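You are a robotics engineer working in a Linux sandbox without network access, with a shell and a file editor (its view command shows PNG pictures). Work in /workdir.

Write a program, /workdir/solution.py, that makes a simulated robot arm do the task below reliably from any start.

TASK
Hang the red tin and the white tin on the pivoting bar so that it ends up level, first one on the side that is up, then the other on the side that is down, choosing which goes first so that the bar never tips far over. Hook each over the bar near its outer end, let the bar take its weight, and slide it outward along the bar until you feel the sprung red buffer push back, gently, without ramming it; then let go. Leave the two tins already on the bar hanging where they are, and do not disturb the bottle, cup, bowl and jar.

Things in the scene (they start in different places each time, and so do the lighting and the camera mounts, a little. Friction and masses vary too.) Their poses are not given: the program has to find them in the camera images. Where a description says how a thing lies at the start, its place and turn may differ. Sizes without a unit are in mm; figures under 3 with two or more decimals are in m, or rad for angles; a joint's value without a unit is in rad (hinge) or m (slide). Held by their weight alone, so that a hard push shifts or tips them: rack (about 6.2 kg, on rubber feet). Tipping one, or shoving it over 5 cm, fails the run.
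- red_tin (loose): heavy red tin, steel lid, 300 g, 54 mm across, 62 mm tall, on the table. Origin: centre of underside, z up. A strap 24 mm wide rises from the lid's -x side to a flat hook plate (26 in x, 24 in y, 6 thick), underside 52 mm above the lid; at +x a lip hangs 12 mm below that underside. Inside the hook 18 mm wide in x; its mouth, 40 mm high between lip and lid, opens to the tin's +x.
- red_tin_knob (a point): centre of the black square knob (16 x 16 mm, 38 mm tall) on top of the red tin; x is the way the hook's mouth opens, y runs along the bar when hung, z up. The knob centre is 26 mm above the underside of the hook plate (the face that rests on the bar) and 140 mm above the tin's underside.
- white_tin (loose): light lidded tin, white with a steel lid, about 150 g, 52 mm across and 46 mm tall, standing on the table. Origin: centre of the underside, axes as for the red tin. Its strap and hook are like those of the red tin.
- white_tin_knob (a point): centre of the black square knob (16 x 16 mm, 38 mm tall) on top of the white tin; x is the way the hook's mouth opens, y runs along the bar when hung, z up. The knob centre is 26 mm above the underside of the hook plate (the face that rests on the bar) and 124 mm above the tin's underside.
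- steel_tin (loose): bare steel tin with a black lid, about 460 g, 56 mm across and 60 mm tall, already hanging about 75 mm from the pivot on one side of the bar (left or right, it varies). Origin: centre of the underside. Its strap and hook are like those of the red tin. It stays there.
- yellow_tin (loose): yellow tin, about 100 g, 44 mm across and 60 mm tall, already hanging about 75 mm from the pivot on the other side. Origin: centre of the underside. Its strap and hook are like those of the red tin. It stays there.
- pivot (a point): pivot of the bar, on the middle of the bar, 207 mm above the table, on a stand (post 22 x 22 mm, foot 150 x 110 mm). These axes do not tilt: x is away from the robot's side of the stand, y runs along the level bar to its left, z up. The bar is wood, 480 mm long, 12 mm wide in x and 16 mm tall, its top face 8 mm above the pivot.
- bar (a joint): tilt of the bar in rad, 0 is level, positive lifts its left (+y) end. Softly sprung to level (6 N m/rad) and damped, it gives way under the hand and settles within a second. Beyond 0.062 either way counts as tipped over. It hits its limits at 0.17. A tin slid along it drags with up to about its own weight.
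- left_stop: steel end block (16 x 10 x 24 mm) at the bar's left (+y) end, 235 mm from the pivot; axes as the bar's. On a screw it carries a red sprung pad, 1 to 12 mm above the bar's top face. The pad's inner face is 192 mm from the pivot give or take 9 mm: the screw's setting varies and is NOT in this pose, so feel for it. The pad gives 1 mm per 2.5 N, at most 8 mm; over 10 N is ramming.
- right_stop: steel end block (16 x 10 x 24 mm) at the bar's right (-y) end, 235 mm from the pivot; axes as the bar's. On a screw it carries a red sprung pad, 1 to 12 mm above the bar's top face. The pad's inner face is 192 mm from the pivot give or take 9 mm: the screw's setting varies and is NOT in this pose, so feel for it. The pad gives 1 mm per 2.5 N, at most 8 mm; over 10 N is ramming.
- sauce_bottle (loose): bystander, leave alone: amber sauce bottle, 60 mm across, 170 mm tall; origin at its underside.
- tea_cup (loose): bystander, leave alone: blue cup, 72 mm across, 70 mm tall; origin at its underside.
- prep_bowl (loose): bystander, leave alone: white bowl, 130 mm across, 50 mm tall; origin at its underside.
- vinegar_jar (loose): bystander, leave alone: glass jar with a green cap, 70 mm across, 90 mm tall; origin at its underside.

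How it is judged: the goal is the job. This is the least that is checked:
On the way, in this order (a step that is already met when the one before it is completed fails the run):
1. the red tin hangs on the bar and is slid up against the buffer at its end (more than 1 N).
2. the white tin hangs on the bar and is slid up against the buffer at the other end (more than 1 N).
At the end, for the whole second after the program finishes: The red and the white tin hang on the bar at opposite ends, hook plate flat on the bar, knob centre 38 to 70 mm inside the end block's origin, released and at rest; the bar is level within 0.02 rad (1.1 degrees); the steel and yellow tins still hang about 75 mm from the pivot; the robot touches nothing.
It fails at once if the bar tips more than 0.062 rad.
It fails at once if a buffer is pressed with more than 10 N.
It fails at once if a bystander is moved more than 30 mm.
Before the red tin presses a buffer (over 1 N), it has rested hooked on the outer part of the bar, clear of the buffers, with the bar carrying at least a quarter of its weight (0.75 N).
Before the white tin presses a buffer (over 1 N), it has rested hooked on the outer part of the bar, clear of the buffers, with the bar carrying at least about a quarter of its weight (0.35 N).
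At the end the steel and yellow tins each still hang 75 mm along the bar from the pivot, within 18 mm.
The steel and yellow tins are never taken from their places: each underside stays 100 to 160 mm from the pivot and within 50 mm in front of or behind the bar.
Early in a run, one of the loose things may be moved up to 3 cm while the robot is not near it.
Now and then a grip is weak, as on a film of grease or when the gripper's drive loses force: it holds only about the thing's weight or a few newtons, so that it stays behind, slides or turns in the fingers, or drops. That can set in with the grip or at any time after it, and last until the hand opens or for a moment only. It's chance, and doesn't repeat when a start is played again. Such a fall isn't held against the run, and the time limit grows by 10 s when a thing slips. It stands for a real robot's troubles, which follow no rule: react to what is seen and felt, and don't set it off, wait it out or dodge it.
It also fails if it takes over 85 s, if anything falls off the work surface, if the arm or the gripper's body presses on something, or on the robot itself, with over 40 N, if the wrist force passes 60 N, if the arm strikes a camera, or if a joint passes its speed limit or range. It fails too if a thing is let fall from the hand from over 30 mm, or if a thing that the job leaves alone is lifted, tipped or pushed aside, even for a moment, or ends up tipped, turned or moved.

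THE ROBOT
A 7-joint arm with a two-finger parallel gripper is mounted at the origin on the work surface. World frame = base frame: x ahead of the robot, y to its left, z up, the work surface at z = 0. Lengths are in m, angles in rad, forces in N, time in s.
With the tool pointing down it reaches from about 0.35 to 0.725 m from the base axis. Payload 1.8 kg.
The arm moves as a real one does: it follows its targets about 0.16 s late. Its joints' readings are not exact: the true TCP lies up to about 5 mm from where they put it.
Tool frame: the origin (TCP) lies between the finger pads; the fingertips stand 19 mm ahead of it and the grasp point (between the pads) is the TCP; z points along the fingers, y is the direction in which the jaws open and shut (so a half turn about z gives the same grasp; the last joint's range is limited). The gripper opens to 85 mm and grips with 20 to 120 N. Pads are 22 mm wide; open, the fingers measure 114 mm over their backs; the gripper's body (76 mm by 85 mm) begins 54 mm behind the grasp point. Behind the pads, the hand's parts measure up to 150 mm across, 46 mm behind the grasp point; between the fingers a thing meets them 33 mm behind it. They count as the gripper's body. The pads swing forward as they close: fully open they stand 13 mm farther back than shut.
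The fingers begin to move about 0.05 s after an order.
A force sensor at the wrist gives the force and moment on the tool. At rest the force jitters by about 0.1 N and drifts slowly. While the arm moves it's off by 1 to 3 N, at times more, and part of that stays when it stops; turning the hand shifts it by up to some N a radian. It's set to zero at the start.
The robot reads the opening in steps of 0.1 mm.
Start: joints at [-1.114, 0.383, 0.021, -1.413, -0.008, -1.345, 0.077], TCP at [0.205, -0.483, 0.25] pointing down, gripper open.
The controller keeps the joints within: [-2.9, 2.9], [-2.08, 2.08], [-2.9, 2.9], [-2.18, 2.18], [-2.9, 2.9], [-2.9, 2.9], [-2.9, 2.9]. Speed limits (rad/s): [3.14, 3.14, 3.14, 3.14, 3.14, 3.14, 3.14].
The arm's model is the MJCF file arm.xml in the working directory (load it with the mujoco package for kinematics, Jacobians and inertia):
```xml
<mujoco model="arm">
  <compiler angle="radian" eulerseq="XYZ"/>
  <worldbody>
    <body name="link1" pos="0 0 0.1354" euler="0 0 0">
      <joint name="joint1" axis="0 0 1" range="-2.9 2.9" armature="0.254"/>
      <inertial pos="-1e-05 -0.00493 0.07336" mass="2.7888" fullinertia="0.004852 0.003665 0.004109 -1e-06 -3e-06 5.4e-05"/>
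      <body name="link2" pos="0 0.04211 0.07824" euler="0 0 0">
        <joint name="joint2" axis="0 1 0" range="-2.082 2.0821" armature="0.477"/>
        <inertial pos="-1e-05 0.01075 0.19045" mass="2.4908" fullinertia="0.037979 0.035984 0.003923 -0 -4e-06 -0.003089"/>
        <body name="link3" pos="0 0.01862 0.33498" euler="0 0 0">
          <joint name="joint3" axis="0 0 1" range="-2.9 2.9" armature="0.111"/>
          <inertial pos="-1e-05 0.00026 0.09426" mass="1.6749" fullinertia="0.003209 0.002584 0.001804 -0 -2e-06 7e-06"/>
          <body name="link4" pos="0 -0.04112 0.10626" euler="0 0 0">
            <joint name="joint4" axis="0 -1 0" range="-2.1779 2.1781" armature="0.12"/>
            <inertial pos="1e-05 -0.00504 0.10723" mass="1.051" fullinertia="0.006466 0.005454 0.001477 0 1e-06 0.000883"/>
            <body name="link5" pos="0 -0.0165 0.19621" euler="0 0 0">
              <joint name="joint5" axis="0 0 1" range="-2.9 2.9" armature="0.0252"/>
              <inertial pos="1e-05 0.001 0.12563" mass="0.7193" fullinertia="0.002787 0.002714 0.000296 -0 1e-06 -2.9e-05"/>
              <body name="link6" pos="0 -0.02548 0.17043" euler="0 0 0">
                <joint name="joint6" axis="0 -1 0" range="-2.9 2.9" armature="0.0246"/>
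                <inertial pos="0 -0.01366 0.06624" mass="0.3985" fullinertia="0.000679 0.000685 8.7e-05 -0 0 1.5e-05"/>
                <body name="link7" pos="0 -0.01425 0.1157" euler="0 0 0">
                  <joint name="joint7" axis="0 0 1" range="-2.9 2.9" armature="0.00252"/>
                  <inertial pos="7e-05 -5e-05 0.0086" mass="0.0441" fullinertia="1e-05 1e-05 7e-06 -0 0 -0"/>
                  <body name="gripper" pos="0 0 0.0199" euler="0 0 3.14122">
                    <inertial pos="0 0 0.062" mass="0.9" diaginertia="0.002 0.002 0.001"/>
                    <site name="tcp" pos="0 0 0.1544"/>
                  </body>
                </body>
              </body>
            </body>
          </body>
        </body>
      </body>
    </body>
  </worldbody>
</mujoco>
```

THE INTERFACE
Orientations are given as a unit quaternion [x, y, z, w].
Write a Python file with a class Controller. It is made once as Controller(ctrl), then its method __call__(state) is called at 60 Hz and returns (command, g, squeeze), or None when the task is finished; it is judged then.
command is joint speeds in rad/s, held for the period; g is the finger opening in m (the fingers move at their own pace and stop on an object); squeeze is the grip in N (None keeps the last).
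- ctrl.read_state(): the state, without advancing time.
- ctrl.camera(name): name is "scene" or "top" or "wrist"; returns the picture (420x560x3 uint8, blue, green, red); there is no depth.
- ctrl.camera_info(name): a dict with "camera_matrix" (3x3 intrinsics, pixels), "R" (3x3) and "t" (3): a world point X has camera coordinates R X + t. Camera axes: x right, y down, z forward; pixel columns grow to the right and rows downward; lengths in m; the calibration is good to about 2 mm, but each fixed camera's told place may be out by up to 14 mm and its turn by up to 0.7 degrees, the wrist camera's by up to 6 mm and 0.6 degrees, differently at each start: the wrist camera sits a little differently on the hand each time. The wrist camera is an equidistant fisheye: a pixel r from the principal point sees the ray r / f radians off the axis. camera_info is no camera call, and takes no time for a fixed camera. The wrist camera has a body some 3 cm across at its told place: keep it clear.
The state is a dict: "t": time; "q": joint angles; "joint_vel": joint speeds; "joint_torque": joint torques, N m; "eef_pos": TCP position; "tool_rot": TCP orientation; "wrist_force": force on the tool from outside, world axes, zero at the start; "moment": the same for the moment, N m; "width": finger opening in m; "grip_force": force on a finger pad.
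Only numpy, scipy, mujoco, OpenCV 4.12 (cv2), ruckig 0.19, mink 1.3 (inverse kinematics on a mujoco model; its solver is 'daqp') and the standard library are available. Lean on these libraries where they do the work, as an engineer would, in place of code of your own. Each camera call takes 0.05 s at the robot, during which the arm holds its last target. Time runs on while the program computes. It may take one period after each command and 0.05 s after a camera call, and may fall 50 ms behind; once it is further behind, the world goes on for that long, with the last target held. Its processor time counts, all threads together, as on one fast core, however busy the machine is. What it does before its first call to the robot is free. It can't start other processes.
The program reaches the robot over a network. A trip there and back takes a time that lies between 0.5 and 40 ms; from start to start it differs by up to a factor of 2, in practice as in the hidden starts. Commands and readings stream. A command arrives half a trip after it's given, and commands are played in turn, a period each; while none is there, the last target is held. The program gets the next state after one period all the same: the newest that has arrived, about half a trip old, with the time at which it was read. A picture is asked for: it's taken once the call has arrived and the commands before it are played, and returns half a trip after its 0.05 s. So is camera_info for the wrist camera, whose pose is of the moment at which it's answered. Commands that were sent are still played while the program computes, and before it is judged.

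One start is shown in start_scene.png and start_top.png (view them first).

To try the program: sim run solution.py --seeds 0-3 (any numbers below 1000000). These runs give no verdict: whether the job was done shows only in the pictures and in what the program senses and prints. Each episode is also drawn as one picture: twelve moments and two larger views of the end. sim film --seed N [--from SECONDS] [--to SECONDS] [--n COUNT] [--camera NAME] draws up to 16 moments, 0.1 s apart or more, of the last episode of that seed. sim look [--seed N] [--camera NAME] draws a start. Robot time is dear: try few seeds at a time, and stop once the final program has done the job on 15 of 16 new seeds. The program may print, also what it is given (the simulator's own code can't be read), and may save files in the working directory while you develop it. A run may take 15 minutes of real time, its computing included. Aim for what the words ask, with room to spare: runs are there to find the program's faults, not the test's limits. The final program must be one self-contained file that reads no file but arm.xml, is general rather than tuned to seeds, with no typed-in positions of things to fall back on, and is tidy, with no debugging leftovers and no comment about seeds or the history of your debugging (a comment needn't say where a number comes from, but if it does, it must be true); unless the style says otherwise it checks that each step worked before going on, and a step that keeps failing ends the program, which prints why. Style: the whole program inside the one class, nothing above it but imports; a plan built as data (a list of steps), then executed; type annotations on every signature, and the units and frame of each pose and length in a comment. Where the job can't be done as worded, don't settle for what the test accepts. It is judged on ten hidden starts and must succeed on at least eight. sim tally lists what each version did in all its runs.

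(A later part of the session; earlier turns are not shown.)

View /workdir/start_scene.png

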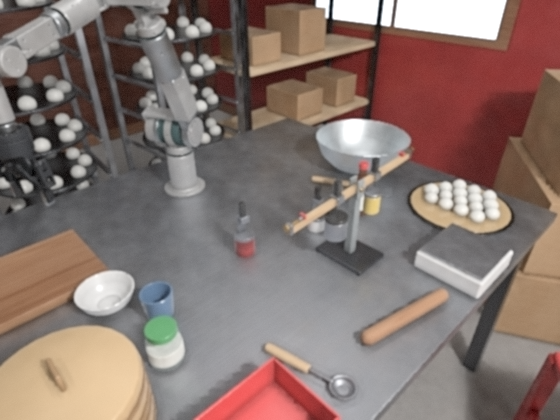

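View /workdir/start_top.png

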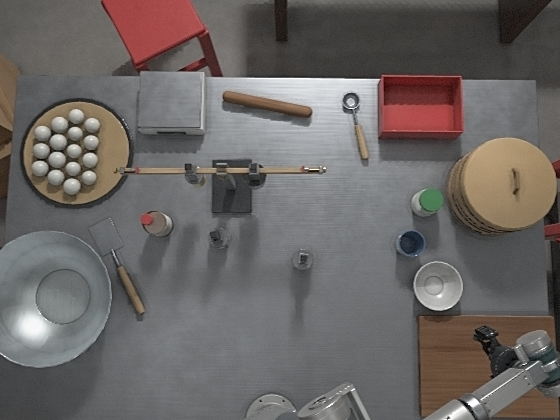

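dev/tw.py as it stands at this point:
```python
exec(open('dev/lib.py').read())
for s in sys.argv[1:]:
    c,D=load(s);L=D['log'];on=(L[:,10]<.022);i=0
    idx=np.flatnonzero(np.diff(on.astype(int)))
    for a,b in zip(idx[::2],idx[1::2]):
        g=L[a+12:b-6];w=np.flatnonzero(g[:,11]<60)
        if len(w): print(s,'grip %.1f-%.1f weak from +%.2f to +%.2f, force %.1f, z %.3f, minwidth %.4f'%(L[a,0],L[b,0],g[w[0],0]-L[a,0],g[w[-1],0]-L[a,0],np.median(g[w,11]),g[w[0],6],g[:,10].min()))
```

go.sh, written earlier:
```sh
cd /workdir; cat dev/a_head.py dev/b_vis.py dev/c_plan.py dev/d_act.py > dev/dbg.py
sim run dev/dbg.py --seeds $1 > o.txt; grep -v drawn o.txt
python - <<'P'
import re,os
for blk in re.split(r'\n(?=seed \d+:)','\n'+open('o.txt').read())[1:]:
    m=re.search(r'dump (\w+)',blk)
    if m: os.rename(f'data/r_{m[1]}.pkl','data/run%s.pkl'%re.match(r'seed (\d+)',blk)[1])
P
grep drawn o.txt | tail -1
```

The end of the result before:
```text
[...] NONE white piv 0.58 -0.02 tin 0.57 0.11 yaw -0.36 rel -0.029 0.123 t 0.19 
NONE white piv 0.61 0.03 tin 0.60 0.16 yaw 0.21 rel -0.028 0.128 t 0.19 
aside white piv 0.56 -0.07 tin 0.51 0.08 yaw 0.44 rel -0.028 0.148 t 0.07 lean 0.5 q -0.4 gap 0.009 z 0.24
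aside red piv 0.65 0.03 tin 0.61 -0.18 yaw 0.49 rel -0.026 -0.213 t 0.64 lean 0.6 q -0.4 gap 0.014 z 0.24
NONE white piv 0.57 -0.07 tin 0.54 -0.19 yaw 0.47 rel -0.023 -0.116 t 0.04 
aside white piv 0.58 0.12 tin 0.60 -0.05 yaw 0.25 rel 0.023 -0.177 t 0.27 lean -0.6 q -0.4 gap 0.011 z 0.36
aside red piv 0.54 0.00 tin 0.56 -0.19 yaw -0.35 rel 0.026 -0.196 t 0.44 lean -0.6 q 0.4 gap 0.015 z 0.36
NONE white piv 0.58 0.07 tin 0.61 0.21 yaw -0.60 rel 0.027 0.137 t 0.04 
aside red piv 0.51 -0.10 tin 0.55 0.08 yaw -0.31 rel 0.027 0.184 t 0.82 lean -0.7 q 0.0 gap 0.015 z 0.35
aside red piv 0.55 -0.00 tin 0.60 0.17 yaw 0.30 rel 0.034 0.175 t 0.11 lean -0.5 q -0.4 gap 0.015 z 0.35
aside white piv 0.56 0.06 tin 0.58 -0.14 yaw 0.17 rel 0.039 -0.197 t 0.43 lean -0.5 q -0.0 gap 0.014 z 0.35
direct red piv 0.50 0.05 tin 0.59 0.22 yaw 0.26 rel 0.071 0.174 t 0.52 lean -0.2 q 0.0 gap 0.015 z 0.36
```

```bash
cd /workdir; bash dev/go.sh 41,27,4,11,100,101,102,103 > o1.txt; grep -vE " (votes|at grasp|closed|look|found|buffer|lifted|knob|seated|eased|grip d) ?" o1.txt | cut -c1-150;  python dev/tw.py 41 27 4 11 100 101 102 103
```

```text
seed 41: stopped at 95.01 s: out of time (95.01 s, 1.56 s of it while the program computed)
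  peaks (forces smoothed over 0.04 s; joint_speed as a share of its limit): {'wrist_N': 14.02, 'joint_speed': 0.75}
  printed:
    8.0 mount [-2.6172  0.7004  3.7586] bar [0.589  0.1313 0.2066] 0.0975 -0.0427 0.4982 [-0.2, 0.2]
    8.0 rel [-0.1155 -0.0984]
    8.0 rel [-0.046  -0.1279]
    8.0 aside white [ 0.49   -0.1     0.1176]
    8.0 plan white lean 0.4 turn 0.7854 [[0.555, -0.001, 0.31], [0.555, -0.001, 0.177], [0.54, -0.02, 0.118], [0.54, -0.02, 0.238], [0.49, -0.1, 0.24]
    13.6 s, make_room red: the grip is weak.
    16.1 aside white [ 0.49   -0.1     0.1176]
    16.1 plan white lean 0.4 turn 0.7854 [[0.556, 0.0, 0.31], [0.556, 0.0, 0.177], [0.541, -0.019, 0.118], [0.541, -0.019, 0.238], [0.49, -0.1, 0.24],
    29.1 stands [ 0.4914 -0.1007  0.0976] 0.1501 0.298
    29.1 plan red lean 0.2 turn 0.0 [[0.483, 0.022, 0.31], [0.483, 0.022, 0.193], [0.484, 0.022, 0.134], [0.484, 0.022, 0.239], [0.556, -0.041, 0.244]
    36.3 bar d[0.9 -0.0 -0.0]mm r[0.000 -0.000 -0.003] 0.5348
    37.5 bar d[-1.4 0.0 0.0]mm r[-0.000 0.000 -0.003] 0.4812
    38.4 engaged [ 0.0014 -0.2294  0.0289] d[0.1 0.1 5.3]mm r[-0.001 -0.001 0.000]
    39.9 loaded [-0.2786 -0.113   2.9723] 2.5
    43.5 pressed 3.6645 drag 0.5371 past 0.0025 [-1.3231  4.211   2.6776]
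    46.1 on bar d[0.7 -1.0 0.4]mm r[-0.000 0.007 -0.009] 0.3481
    46.1 plan white lean 0.2 turn 0.0 [[0.491, -0.101, 0.31], [0.491, -0.101, 0.177], [0.491, -0.101, 0.118], [0.491, -0.101, 0.239], [0.491, -0.101, 
    54.6 bar d[0.7 0.0 0.0]mm r[0.000 0.000 0.000] 0.5483
    55.3 s, hook white: the hand met something.
    62.1 plan white lean 0.2 turn 0.0 [[0.491, -0.101, 0.31], [0.491, -0.101, 0.177], [0.491, -0.101, 0.118], [0.491, -0.101, 0.239], [0.491, -0.101, 
    69.2 bar d[4.6 -0.0 -0.0]mm r[0.000 -0.000 -0.020] 0.5538
    70.0 s, hook white: the hand met something.
    76.7 plan white lean 0.2 turn 0.0 [[0.492, -0.103, 0.31], [0.492, -0.103, 0.177], [0.492, -0.103, 0.118], [0.492, -0.103, 0.239], [0.492, -0.103, 
    84.0 bar d[3.5 -0.0 -0.0]mm r[0.000 -0.000 -0.021] 0.3945
    84.8 s, hook white: the hand met something.
    91.6 plan white lean 0.2 turn 0.0 [[0.495, -0.104, 0.31], [0.495, -0.104, 0.177], [0.495, -0.104, 0.118], [0.495, -0.104, 0.239], [0.495, -0.104, 
seed 27: stopped at 85.00 s: out of time (85.0 s, 1.57 s of it while the program computed)
  peaks (forces smoothed over 0.04 s; joint_speed as a share of its limit): {'wrist_N': 9.94, 'joint_speed': 0.65}
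  printed:
    7.8 mount [ 1.0396 -2.7702 -1.594 ] bar [ 0.5644 -0.1011  0.2093] -0.042 0.0334 0.5015 [-0.185, 0.182]
    7.8 rel [0.0077 0.2764]
    7.8 rel [-0.0776  0.1291]
    7.8 aside white [0.44   0.05   0.1203]
    7.8 plan white lean 0.4 turn 0.0 [[0.492, 0.031, 0.31], [0.492, 0.031, 0.18], [0.492, 0.031, 0.12], [0.492, 0.031, 0.238], [0.44, 0.05, 0.24], [0.
    13.5 s, make_room red: a pose is out of the arm's reach.
    16.5 aside white [0.44   0.05   0.1203]
    16.5 plan white lean 0.4 turn 0.0 [[0.491, 0.033, 0.31], [0.491, 0.033, 0.18], [0.491, 0.033, 0.12], [0.491, 0.033, 0.238], [0.44, 0.05, 0.24], [0
    23.0 s, make_room red: a pose is out of the arm's reach.
    24.5 plan red lean -0.6 turn -0.0 [[0.63, 0.198, 0.31], [0.63, 0.198, 0.177], [0.613, 0.197, 0.138], [0.613, 0.197, 0.239], [0.506, 0.202, 0.239],
    34.2 bar d[-1.1 -0.0 0.0]mm r[0.000 -0.000 0.016] 0.5041
    34.2 s, hook red: a pose is out of the arm's reach.
    41.4 aside red [0.44   0.2    0.1363]
    41.4 plan red lean 0.7 turn -1.5708 [[0.568, 0.198, 0.31], [0.568, 0.198, 0.177], [0.531, 0.176, 0.136], [0.531, 0.176, 0.237], [0.44, 0.2, 0.24],
    46.4 s, take red: the grip is weak.
    49.5 aside red [0.44   0.2    0.1363]
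    49.5 plan red lean 0.7 turn -1.5708 [[0.569, 0.198, 0.31], [0.569, 0.198, 0.177], [0.531, 0.176, 0.136], [0.531, 0.176, 0.237], [0.44, 0.2, 0.24],
    59.4 stands [0.4405 0.1996 0.1163] 0.0086 0.2672
    59.4 plan red lean 0.2 turn 0.0 [[0.44, 0.2, 0.31], [0.44, 0.2, 0.195], [0.44, 0.2, 0.136], [0.44, 0.2, 0.239], [0.52, 0.051, 0.244], [0.52, 0.051
    67.4 bar d[0.3 -0.0 0.0]mm r[0.000 -0.000 0.004] 0.5644
    68.7 bar d[-0.4 -0.0 0.0]mm r[-0.000 0.000 0.003] 0.5041
    69.7 engaged [-0.1809  0.2735  0.2015] d[-0.1 1.3 5.2]mm r[-0.000 -0.001 0.001]
    71.0 loaded [-0.3836  0.1613  3.1188] 2.5
    71.5 loaded [0.6469 0.5828 3.2685] 2.5
    72.0 loaded [-0.6085  0.1852  2.4798] 2.5
    76.4 pressed 3.3073 drag 0.2675 past 0.0032 [-1.2137 -3.5956  1.9999]
    79.2 on bar d[0.1 -0.4 -0.7]mm r[-0.000 -0.010 0.000] 0.3375
    79.2 plan white lean 0.2 turn 0.0 [[0.44, 0.05, 0.31], [0.44, 0.05, 0.179], [0.44, 0.05, 0.12], [0.44, 0.05, 0.239], [0.44, 0.05, 0.239], [0.477, 
seed 4: ran (61.87 s, 1.17 s of it while the program computed)
  peaks (forces smoothed over 0.04 s; joint_speed as a share of its limit): {'wrist_N': 10.15, 'joint_speed': 0.95}
  printed:
    7.8 mount [-0.6434  0.6291 -3.5534] bar [0.5862 0.1161 0.2068] -0.108 0.0448 0.5022 [-0.195, 0.193]
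    7.8 rel [-0.1439 -0.0429]
    7.8 rel [ 0.0306 -0.1493]
    7.8 aside white [ 0.44   -0.15    0.1178]
    7.8 plan white lean -0.6 turn -0.3927 [[0.627, -0.039, 0.31], [0.627, -0.039, 0.158], [0.637, -0.04, 0.119], [0.648, -0.041, 0.364], [0.512, -0.02
    22.9 stands [ 0.4388 -0.1473  0.0978] -0.0579 0.3148
    22.9 plan red lean 0.2 turn 0.0 [[0.438, 0.089, 0.31], [0.438, 0.089, 0.193], [0.438, 0.089, 0.134], [0.438, 0.089, 0.239], [0.554, 0.282, 0.244],
    30.6 bar d[0.7 -0.0 0.0]mm r[-0.000 -0.000 0.004] 0.5464
    31.8 bar d[-0.2 0.0 -0.0]mm r[-0.000 0.000 0.004] 0.4818
    32.8 engaged [ 0.8787  0.3954 -0.0579] d[1.2 -1.1 5.6]mm r[0.000 -0.002 -0.000]
    34.2 loaded [1.0025 0.4027 1.1264] 2.5
    34.8 loaded [1.0423 0.4834 1.9995] 2.5
    38.2 pressed 3.8103 drag 0.0 past 0.0016 [-0.8885 -3.818   1.7264]
    40.7 on bar d[-0.9 0.2 -1.2]mm r[-0.000 -0.007 -0.080] 0.3123
    40.7 plan white lean 0.2 turn 0.0 [[0.439, -0.147, 0.31], [0.439, -0.147, 0.177], [0.439, -0.147, 0.118], [0.439, -0.147, 0.239], [0.519, -0.041, 
    48.2 bar d[-0.5 -0.0 0.0]mm r[-0.000 -0.000 0.002] 0.5613
    49.4 bar d[-0.4 0.0 -0.0]mm r[0.000 -0.000 0.001] 0.4883
    50.3 engaged [-0.2639 -0.1549 -0.1857] d[0.1 0.2 5.3]mm r[-0.000 -0.001 0.000]
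    51.5 loaded [0.1933 0.1933 1.5435] 1.4
    55.2 pressed 3.8507 drag 0.1054 past 0.0022 [0.5765 3.9704 1.3152]
    57.8 on bar d[0.4 -0.1 -0.1]mm r[0.000 -0.013 -0.036] 0.3698
    dump 7aa8cd
seed 11: ran (51.71 s, 1.43 s of it while the program computed)
  peaks (forces smoothed over 0.04 s; joint_speed as a share of its limit): {'wrist_N': 5.18, 'joint_speed': 0.61}
  printed:
    7.9 mount [ 4.7279 -1.369  -2.4226] bar [ 0.5007 -0.0796  0.2075] -0.1258 -0.0445 0.4808 [-0.193, 0.198]
    7.9 rel [0.0348 0.1765]
    7.9 rel [-0.098  -0.1153]
    7.9 plan red lean -0.5 turn -0.0 [[0.583, 0.094, 0.31], [0.583, 0.094, 0.175], [0.582, 0.088, 0.135], [0.594, 0.089, 0.359], [0.454, 0.107, 0.359]
    19.3 bar d[0.3 -0.0 0.0]mm r[-0.000 -0.000 -0.005] 0.518
    20.7 bar d[-0.2 0.0 0.0]mm r[0.000 -0.000 -0.004] 0.5139
    21.6 engaged [ 0.0926 -0.0537  0.0888] d[0.4 0.7 5.0]mm r[-0.000 -0.001 0.001]
    23.1 loaded [0.6106 0.2125 2.6452] 2.5
    27.0 pressed 3.3534 drag 0.6777 past 0.0031 [-0.4409  4.2333  2.452 ]
    29.5 on bar d[0.1 -1.5 -0.2]mm r[-0.000 -0.002 -0.009] 0.3893
    29.5 plan white lean 0.2 turn 0.0 [[0.389, -0.182, 0.31], [0.389, -0.182, 0.178], [0.389, -0.182, 0.119], [0.389, -0.182, 0.239], [0.389, -0.182, 
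    37.6 bar d[-0.1 -0.0 0.0]mm r[0.000 0.000 -0.004] 0.6348
    38.8 bar d[-0.9 0.0 0.0]mm r[-0.000 0.000 -0.001] 0.4631
    39.7 engaged [-0.1129  0.154   0.2336] d[-0.1 0.4 5.3]mm r[0.000 -0.001 0.001]
    40.8 loaded [-0.0188  0.5866  1.7491] 1.4
    44.8 pressed 3.5014 drag 0.1247 past 0.0024 [-1.2682 -3.545   1.226 ]
    47.6 on bar d[-1.6 -0.3 0.8]mm r[-0.000 -0.010 -0.011] 0.358
    dump fcc187
seed 100: ran (48.14 s, 1.27 s of it while the program computed)
  peaks (forces smoothed over 0.04 s; joint_speed as a share of its limit): {'wrist_N': 5.05, 'joint_speed': 0.53}
  printed:
    7.8 mount [3.703  1.1695 1.481 ] bar [ 0.6681 -0.0727  0.2088] -0.124 -0.0418 0.5057 [-0.194, 0.195]
    7.8 rel [-0.1587 -0.0449]
    7.8 rel [-0.1308  0.2009]
    7.8 plan red lean 0.2 turn 0.0 [[0.505, -0.098, 0.31], [0.505, -0.098, 0.195], [0.505, -0.098, 0.136], [0.505, -0.098, 0.239], [0.598, -0.228, 0.2
    15.8 bar d[1.1 -0.0 -0.0]mm r[0.000 0.000 -0.005] 0.4462
    16.9 bar d[0.0 -0.0 0.0]mm r[0.000 0.000 -0.008] 0.3733
    17.9 engaged [ 0.0208 -0.3285  0.1996] d[-0.9 -4.8 5.1]mm r[-0.002 -0.001 -0.003]
    19.4 loaded [ 0.5436 -0.1283  2.4267] 2.5
    23.8 pressed 3.4195 drag 0.6354 past 0.002 [-0.3807  4.2556  2.806 ]
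    26.5 on bar d[-0.5 -1.1 -1.0]mm r[0.000 -0.009 0.002] 0.3349
    26.5 plan white lean 0.2 turn 0.0 [[0.563, 0.143, 0.31], [0.563, 0.143, 0.179], [0.563, 0.143, 0.12], [0.563, 0.143, 0.239], [0.64, 0.096, 0.246],
    33.6 bar d[-0.8 -0.0 0.0]mm r[0.000 0.000 -0.002] 0.5754
    35.1 bar d[-0.3 0.0 0.0]mm r[-0.000 0.000 -0.002] 0.4718
    36.1 engaged [ 0.0726 -0.0569 -0.1263] d[1.0 -3.5 5.4]mm r[0.000 -0.002 -0.002]
    37.2 loaded [ 0.1171 -0.3107  1.8007] 1.4
    41.2 pressed 2.8465 drag 0.1932 past 0.0036 [-1.239  -2.9661  1.2231]
    44.1 on bar d[-1.9 1.4 -1.7]mm r[0.000 0.002 -0.045] 0.3646
    dump 4542b8
seed 101: ran (48.3 s, 1.42 s of it while the program computed)
  peaks (forces smoothed over 0.04 s; joint_speed as a share of its limit): {'wrist_N': 5.39, 'joint_speed': 0.53}
  printed:
    7.8 mount [3.7529 0.0451 1.3061] bar [ 0.6571 -0.0126  0.2081] 0.0344 0.0361 0.5379 [-0.195, 0.196]
    7.8 rel [-0.121   0.1353]
    7.8 rel [-0.1581 -0.1787]
    7.8 plan red lean 0.2 turn 0.0 [[0.531, 0.118, 0.31], [0.531, 0.118, 0.194], [0.531, 0.118, 0.135], [0.531, 0.118, 0.239], [0.601, 0.15, 0.244], [
    16.3 bar d[0.2 -0.0 0.0]mm r[-0.000 0.000 0.004] 0.5668
    17.7 bar d[-0.8 0.0 -0.0]mm r[-0.000 0.000 0.010] 0.4638
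    18.6 engaged [-0.227  -0.5587  0.0881] d[0.9 -3.9 5.3]mm r[-0.000 -0.001 -0.003]
    20.1 loaded [-0.1193 -0.5257  2.9544] 2.5
    24.0 pressed 4.2643 drag 1.0682 past 0.0031 [-0.7804 -5.4612  2.6373]
    26.9 on bar d[-1.7 -0.9 0.6]mm r[0.000 -0.014 0.001] 0.332
    26.9 plan white lean 0.2 turn 0.0 [[0.505, -0.196, 0.31], [0.505, -0.196, 0.178], [0.505, -0.197, 0.119], [0.505, -0.197, 0.239], [0.612, -0.178, 
    34.5 bar d[-0.0 -0.0 -0.0]mm r[0.000 -0.000 0.003] 0.5472
    36.0 bar d[-0.2 0.0 0.0]mm r[0.000 -0.000 0.002] 0.4367
    36.8 engaged [ 0.0206 -0.2481  0.1632] d[0.4 1.0 5.3]mm r[-0.001 -0.001 -0.000]
    38.0 loaded [ 0.1376 -0.4583  1.5928] 1.4
    41.7 pressed 3.7548 drag 0.0 past 0.0022 [-1.1289  3.7935  1.462 ]
    44.4 on bar d[-1.4 -1.0 0.8]mm r[-0.000 -0.003 -0.029] 0.3717
    dump e5c869
seed 102: ran (48.92 s, 1.13 s of it while the program computed)
  peaks (forces smoothed over 0.04 s; joint_speed as a share of its limit): {'wrist_N': 4.87, 'joint_speed': 0.67}
  printed:
    7.8 mount [-1.0574  1.5954 -4.9767] bar [0.6117 0.1217 0.2072] -0.0492 0.0422 0.5233 [-0.2, 0.186]
    7.8 rel [-0.0496 -0.2361]
    7.8 rel [-0.1883  0.087 ]
    7.8 plan red lean 0.6 turn 0.0 [[0.53, -0.128, 0.31], [0.53, -0.128, 0.175], [0.551, -0.112, 0.134], [0.551, -0.112, 0.238], [0.521, -0.11, 0.238]
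    17.6 bar d[-0.8 -0.0 0.0]mm r[-0.000 0.000 0.004] 0.6078
    19.0 bar d[0.7 0.0 -0.0]mm r[-0.000 0.000 -0.002] 0.4957
    19.9 engaged [-0.0163 -0.2448  0.0018] d[0.4 -0.3 5.3]mm r[0.001 -0.001 0.001]
    21.3 loaded [0.2894 0.2649 2.5238] 2.5
    25.1 pressed 3.4431 drag 0.2768 past 0.0033 [-1.1201 -3.7776  2.4858]
    27.5 on bar d[-1.4 0.1 0.2]mm r[-0.000 -0.011 -0.073] 0.2433
    27.5 plan white lean 0.2 turn 0.0 [[0.428, 0.218, 0.31], [0.428, 0.218, 0.177], [0.428, 0.218, 0.118], [0.428, 0.218, 0.239], [0.553, -0.044, 0.24
    35.3 bar d[-0.7 -0.0 -0.0]mm r[0.000 -0.000 -0.002] 0.5568
    36.5 bar d[0.2 0.0 0.0]mm r[0.000 0.000 0.001] 0.4728
    37.5 engaged [-0.0285  0.269  -0.5231] d[0.2 0.1 5.2]mm r[-0.001 -0.001 0.000]
    38.6 loaded [-0.4268 -0.0138  1.3214] 1.4
    42.3 pressed 3.4467 drag 0.3121 past 0.0023 [0.2426 3.8032 1.2647]
    45.0 on bar d[1.5 -0.8 0.5]mm r[0.000 -0.003 0.004] 0.3578
    dump 4d29de
seed 103: ran (61.08 s, 1.35 s of it while the program computed)
  peaks (forces smoothed over 0.04 s; joint_speed as a share of its limit): {'wrist_N': 7.23, 'joint_speed': 0.67}
  printed:
    7.8 mount [ 2.9522 -1.739   0.3474] bar [0.5148 0.0898 0.2079] 0.1061 -0.0432 0.4873 [-0.189, 0.19]
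    7.8 rel [ 0.0088 -0.1445]
    7.8 rel [-0.095   0.1327]
    7.8 aside red [ 0.39   -0.05    0.1349]
    7.8 plan red lean -0.8 turn 0.3927 [[0.567, -0.054, 0.31], [0.567, -0.054, 0.176], [0.605, -0.048, 0.137], [0.616, -0.049, 0.365], [0.475, -0.064,
    22.5 stands [ 0.3941 -0.0531  0.1149] 1.3162 0.2871
    22.5 plan red lean 0.2 turn 0.0 [[0.394, -0.053, 0.31], [0.394, -0.053, 0.194], [0.394, -0.053, 0.135], [0.394, -0.053, 0.239], [0.482, -0.072, 0.
    30.2 bar d[1.6 -0.0 0.0]mm r[0.000 0.000 -0.002] 0.5919
    31.3 bar d[-1.1 0.0 0.0]mm r[0.000 0.000 -0.006] 0.4679
    32.2 engaged [-0.1018 -0.1293 -0.1162] d[0.2 0.1 5.3]mm r[-0.001 -0.001 0.000]
    33.6 loaded [-0.0747  0.1713  2.9546] 2.5
    37.5 pressed 3.9936 drag 0.2968 past 0.0028 [-1.3034  4.292   2.5813]
    40.1 on bar d[-0.3 -0.4 -0.4]mm r[-0.000 -0.008 -0.022] 0.3994
    40.1 plan white lean 0.3 turn 0.0 [[0.406, 0.212, 0.31], [0.406, 0.212, 0.178], [0.406, 0.212, 0.119], [0.406, 0.212, 0.239], [0.449, 0.242, 0.244
    46.6 bar d[-0.4 0.0 0.0]mm r[0.000 -0.000 0.000] 0.6111
    47.9 bar d[0.2 0.0 0.0]mm r[-0.000 -0.000 -0.003] 0.527
    48.8 engaged [-0.3488  0.0023 -0.0117] d[0.2 0.1 5.3]mm r[0.000 -0.001 0.001]
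    49.9 loaded [ 0.0077 -0.0863  1.1815] 1.4
    54.1 pressed 3.8717 drag 0.4593 past 0.004 [-0.1908 -4.4097  0.7853]
    56.9 on bar d[-1.3 0.3 0.0]mm r[-0.000 -0.004 -0.135] 0.3485
    dump 3a33da
8 run
seed 103 drawn, picture: /workdir/pics/film_37_103.png
27 grip 12.3-14.6 weak from +0.90 to +2.24, force 11.4, z 0.159, minwidth 0.0142
27 grip 19.1-23.6 weak from +0.96 to +1.04, force 15.2, z 0.158, minwidth 0.0139
4 grip 26.6-39.4 weak from +4.62 to +4.63, force 34.3, z 0.283, minwidth 0.0142
```

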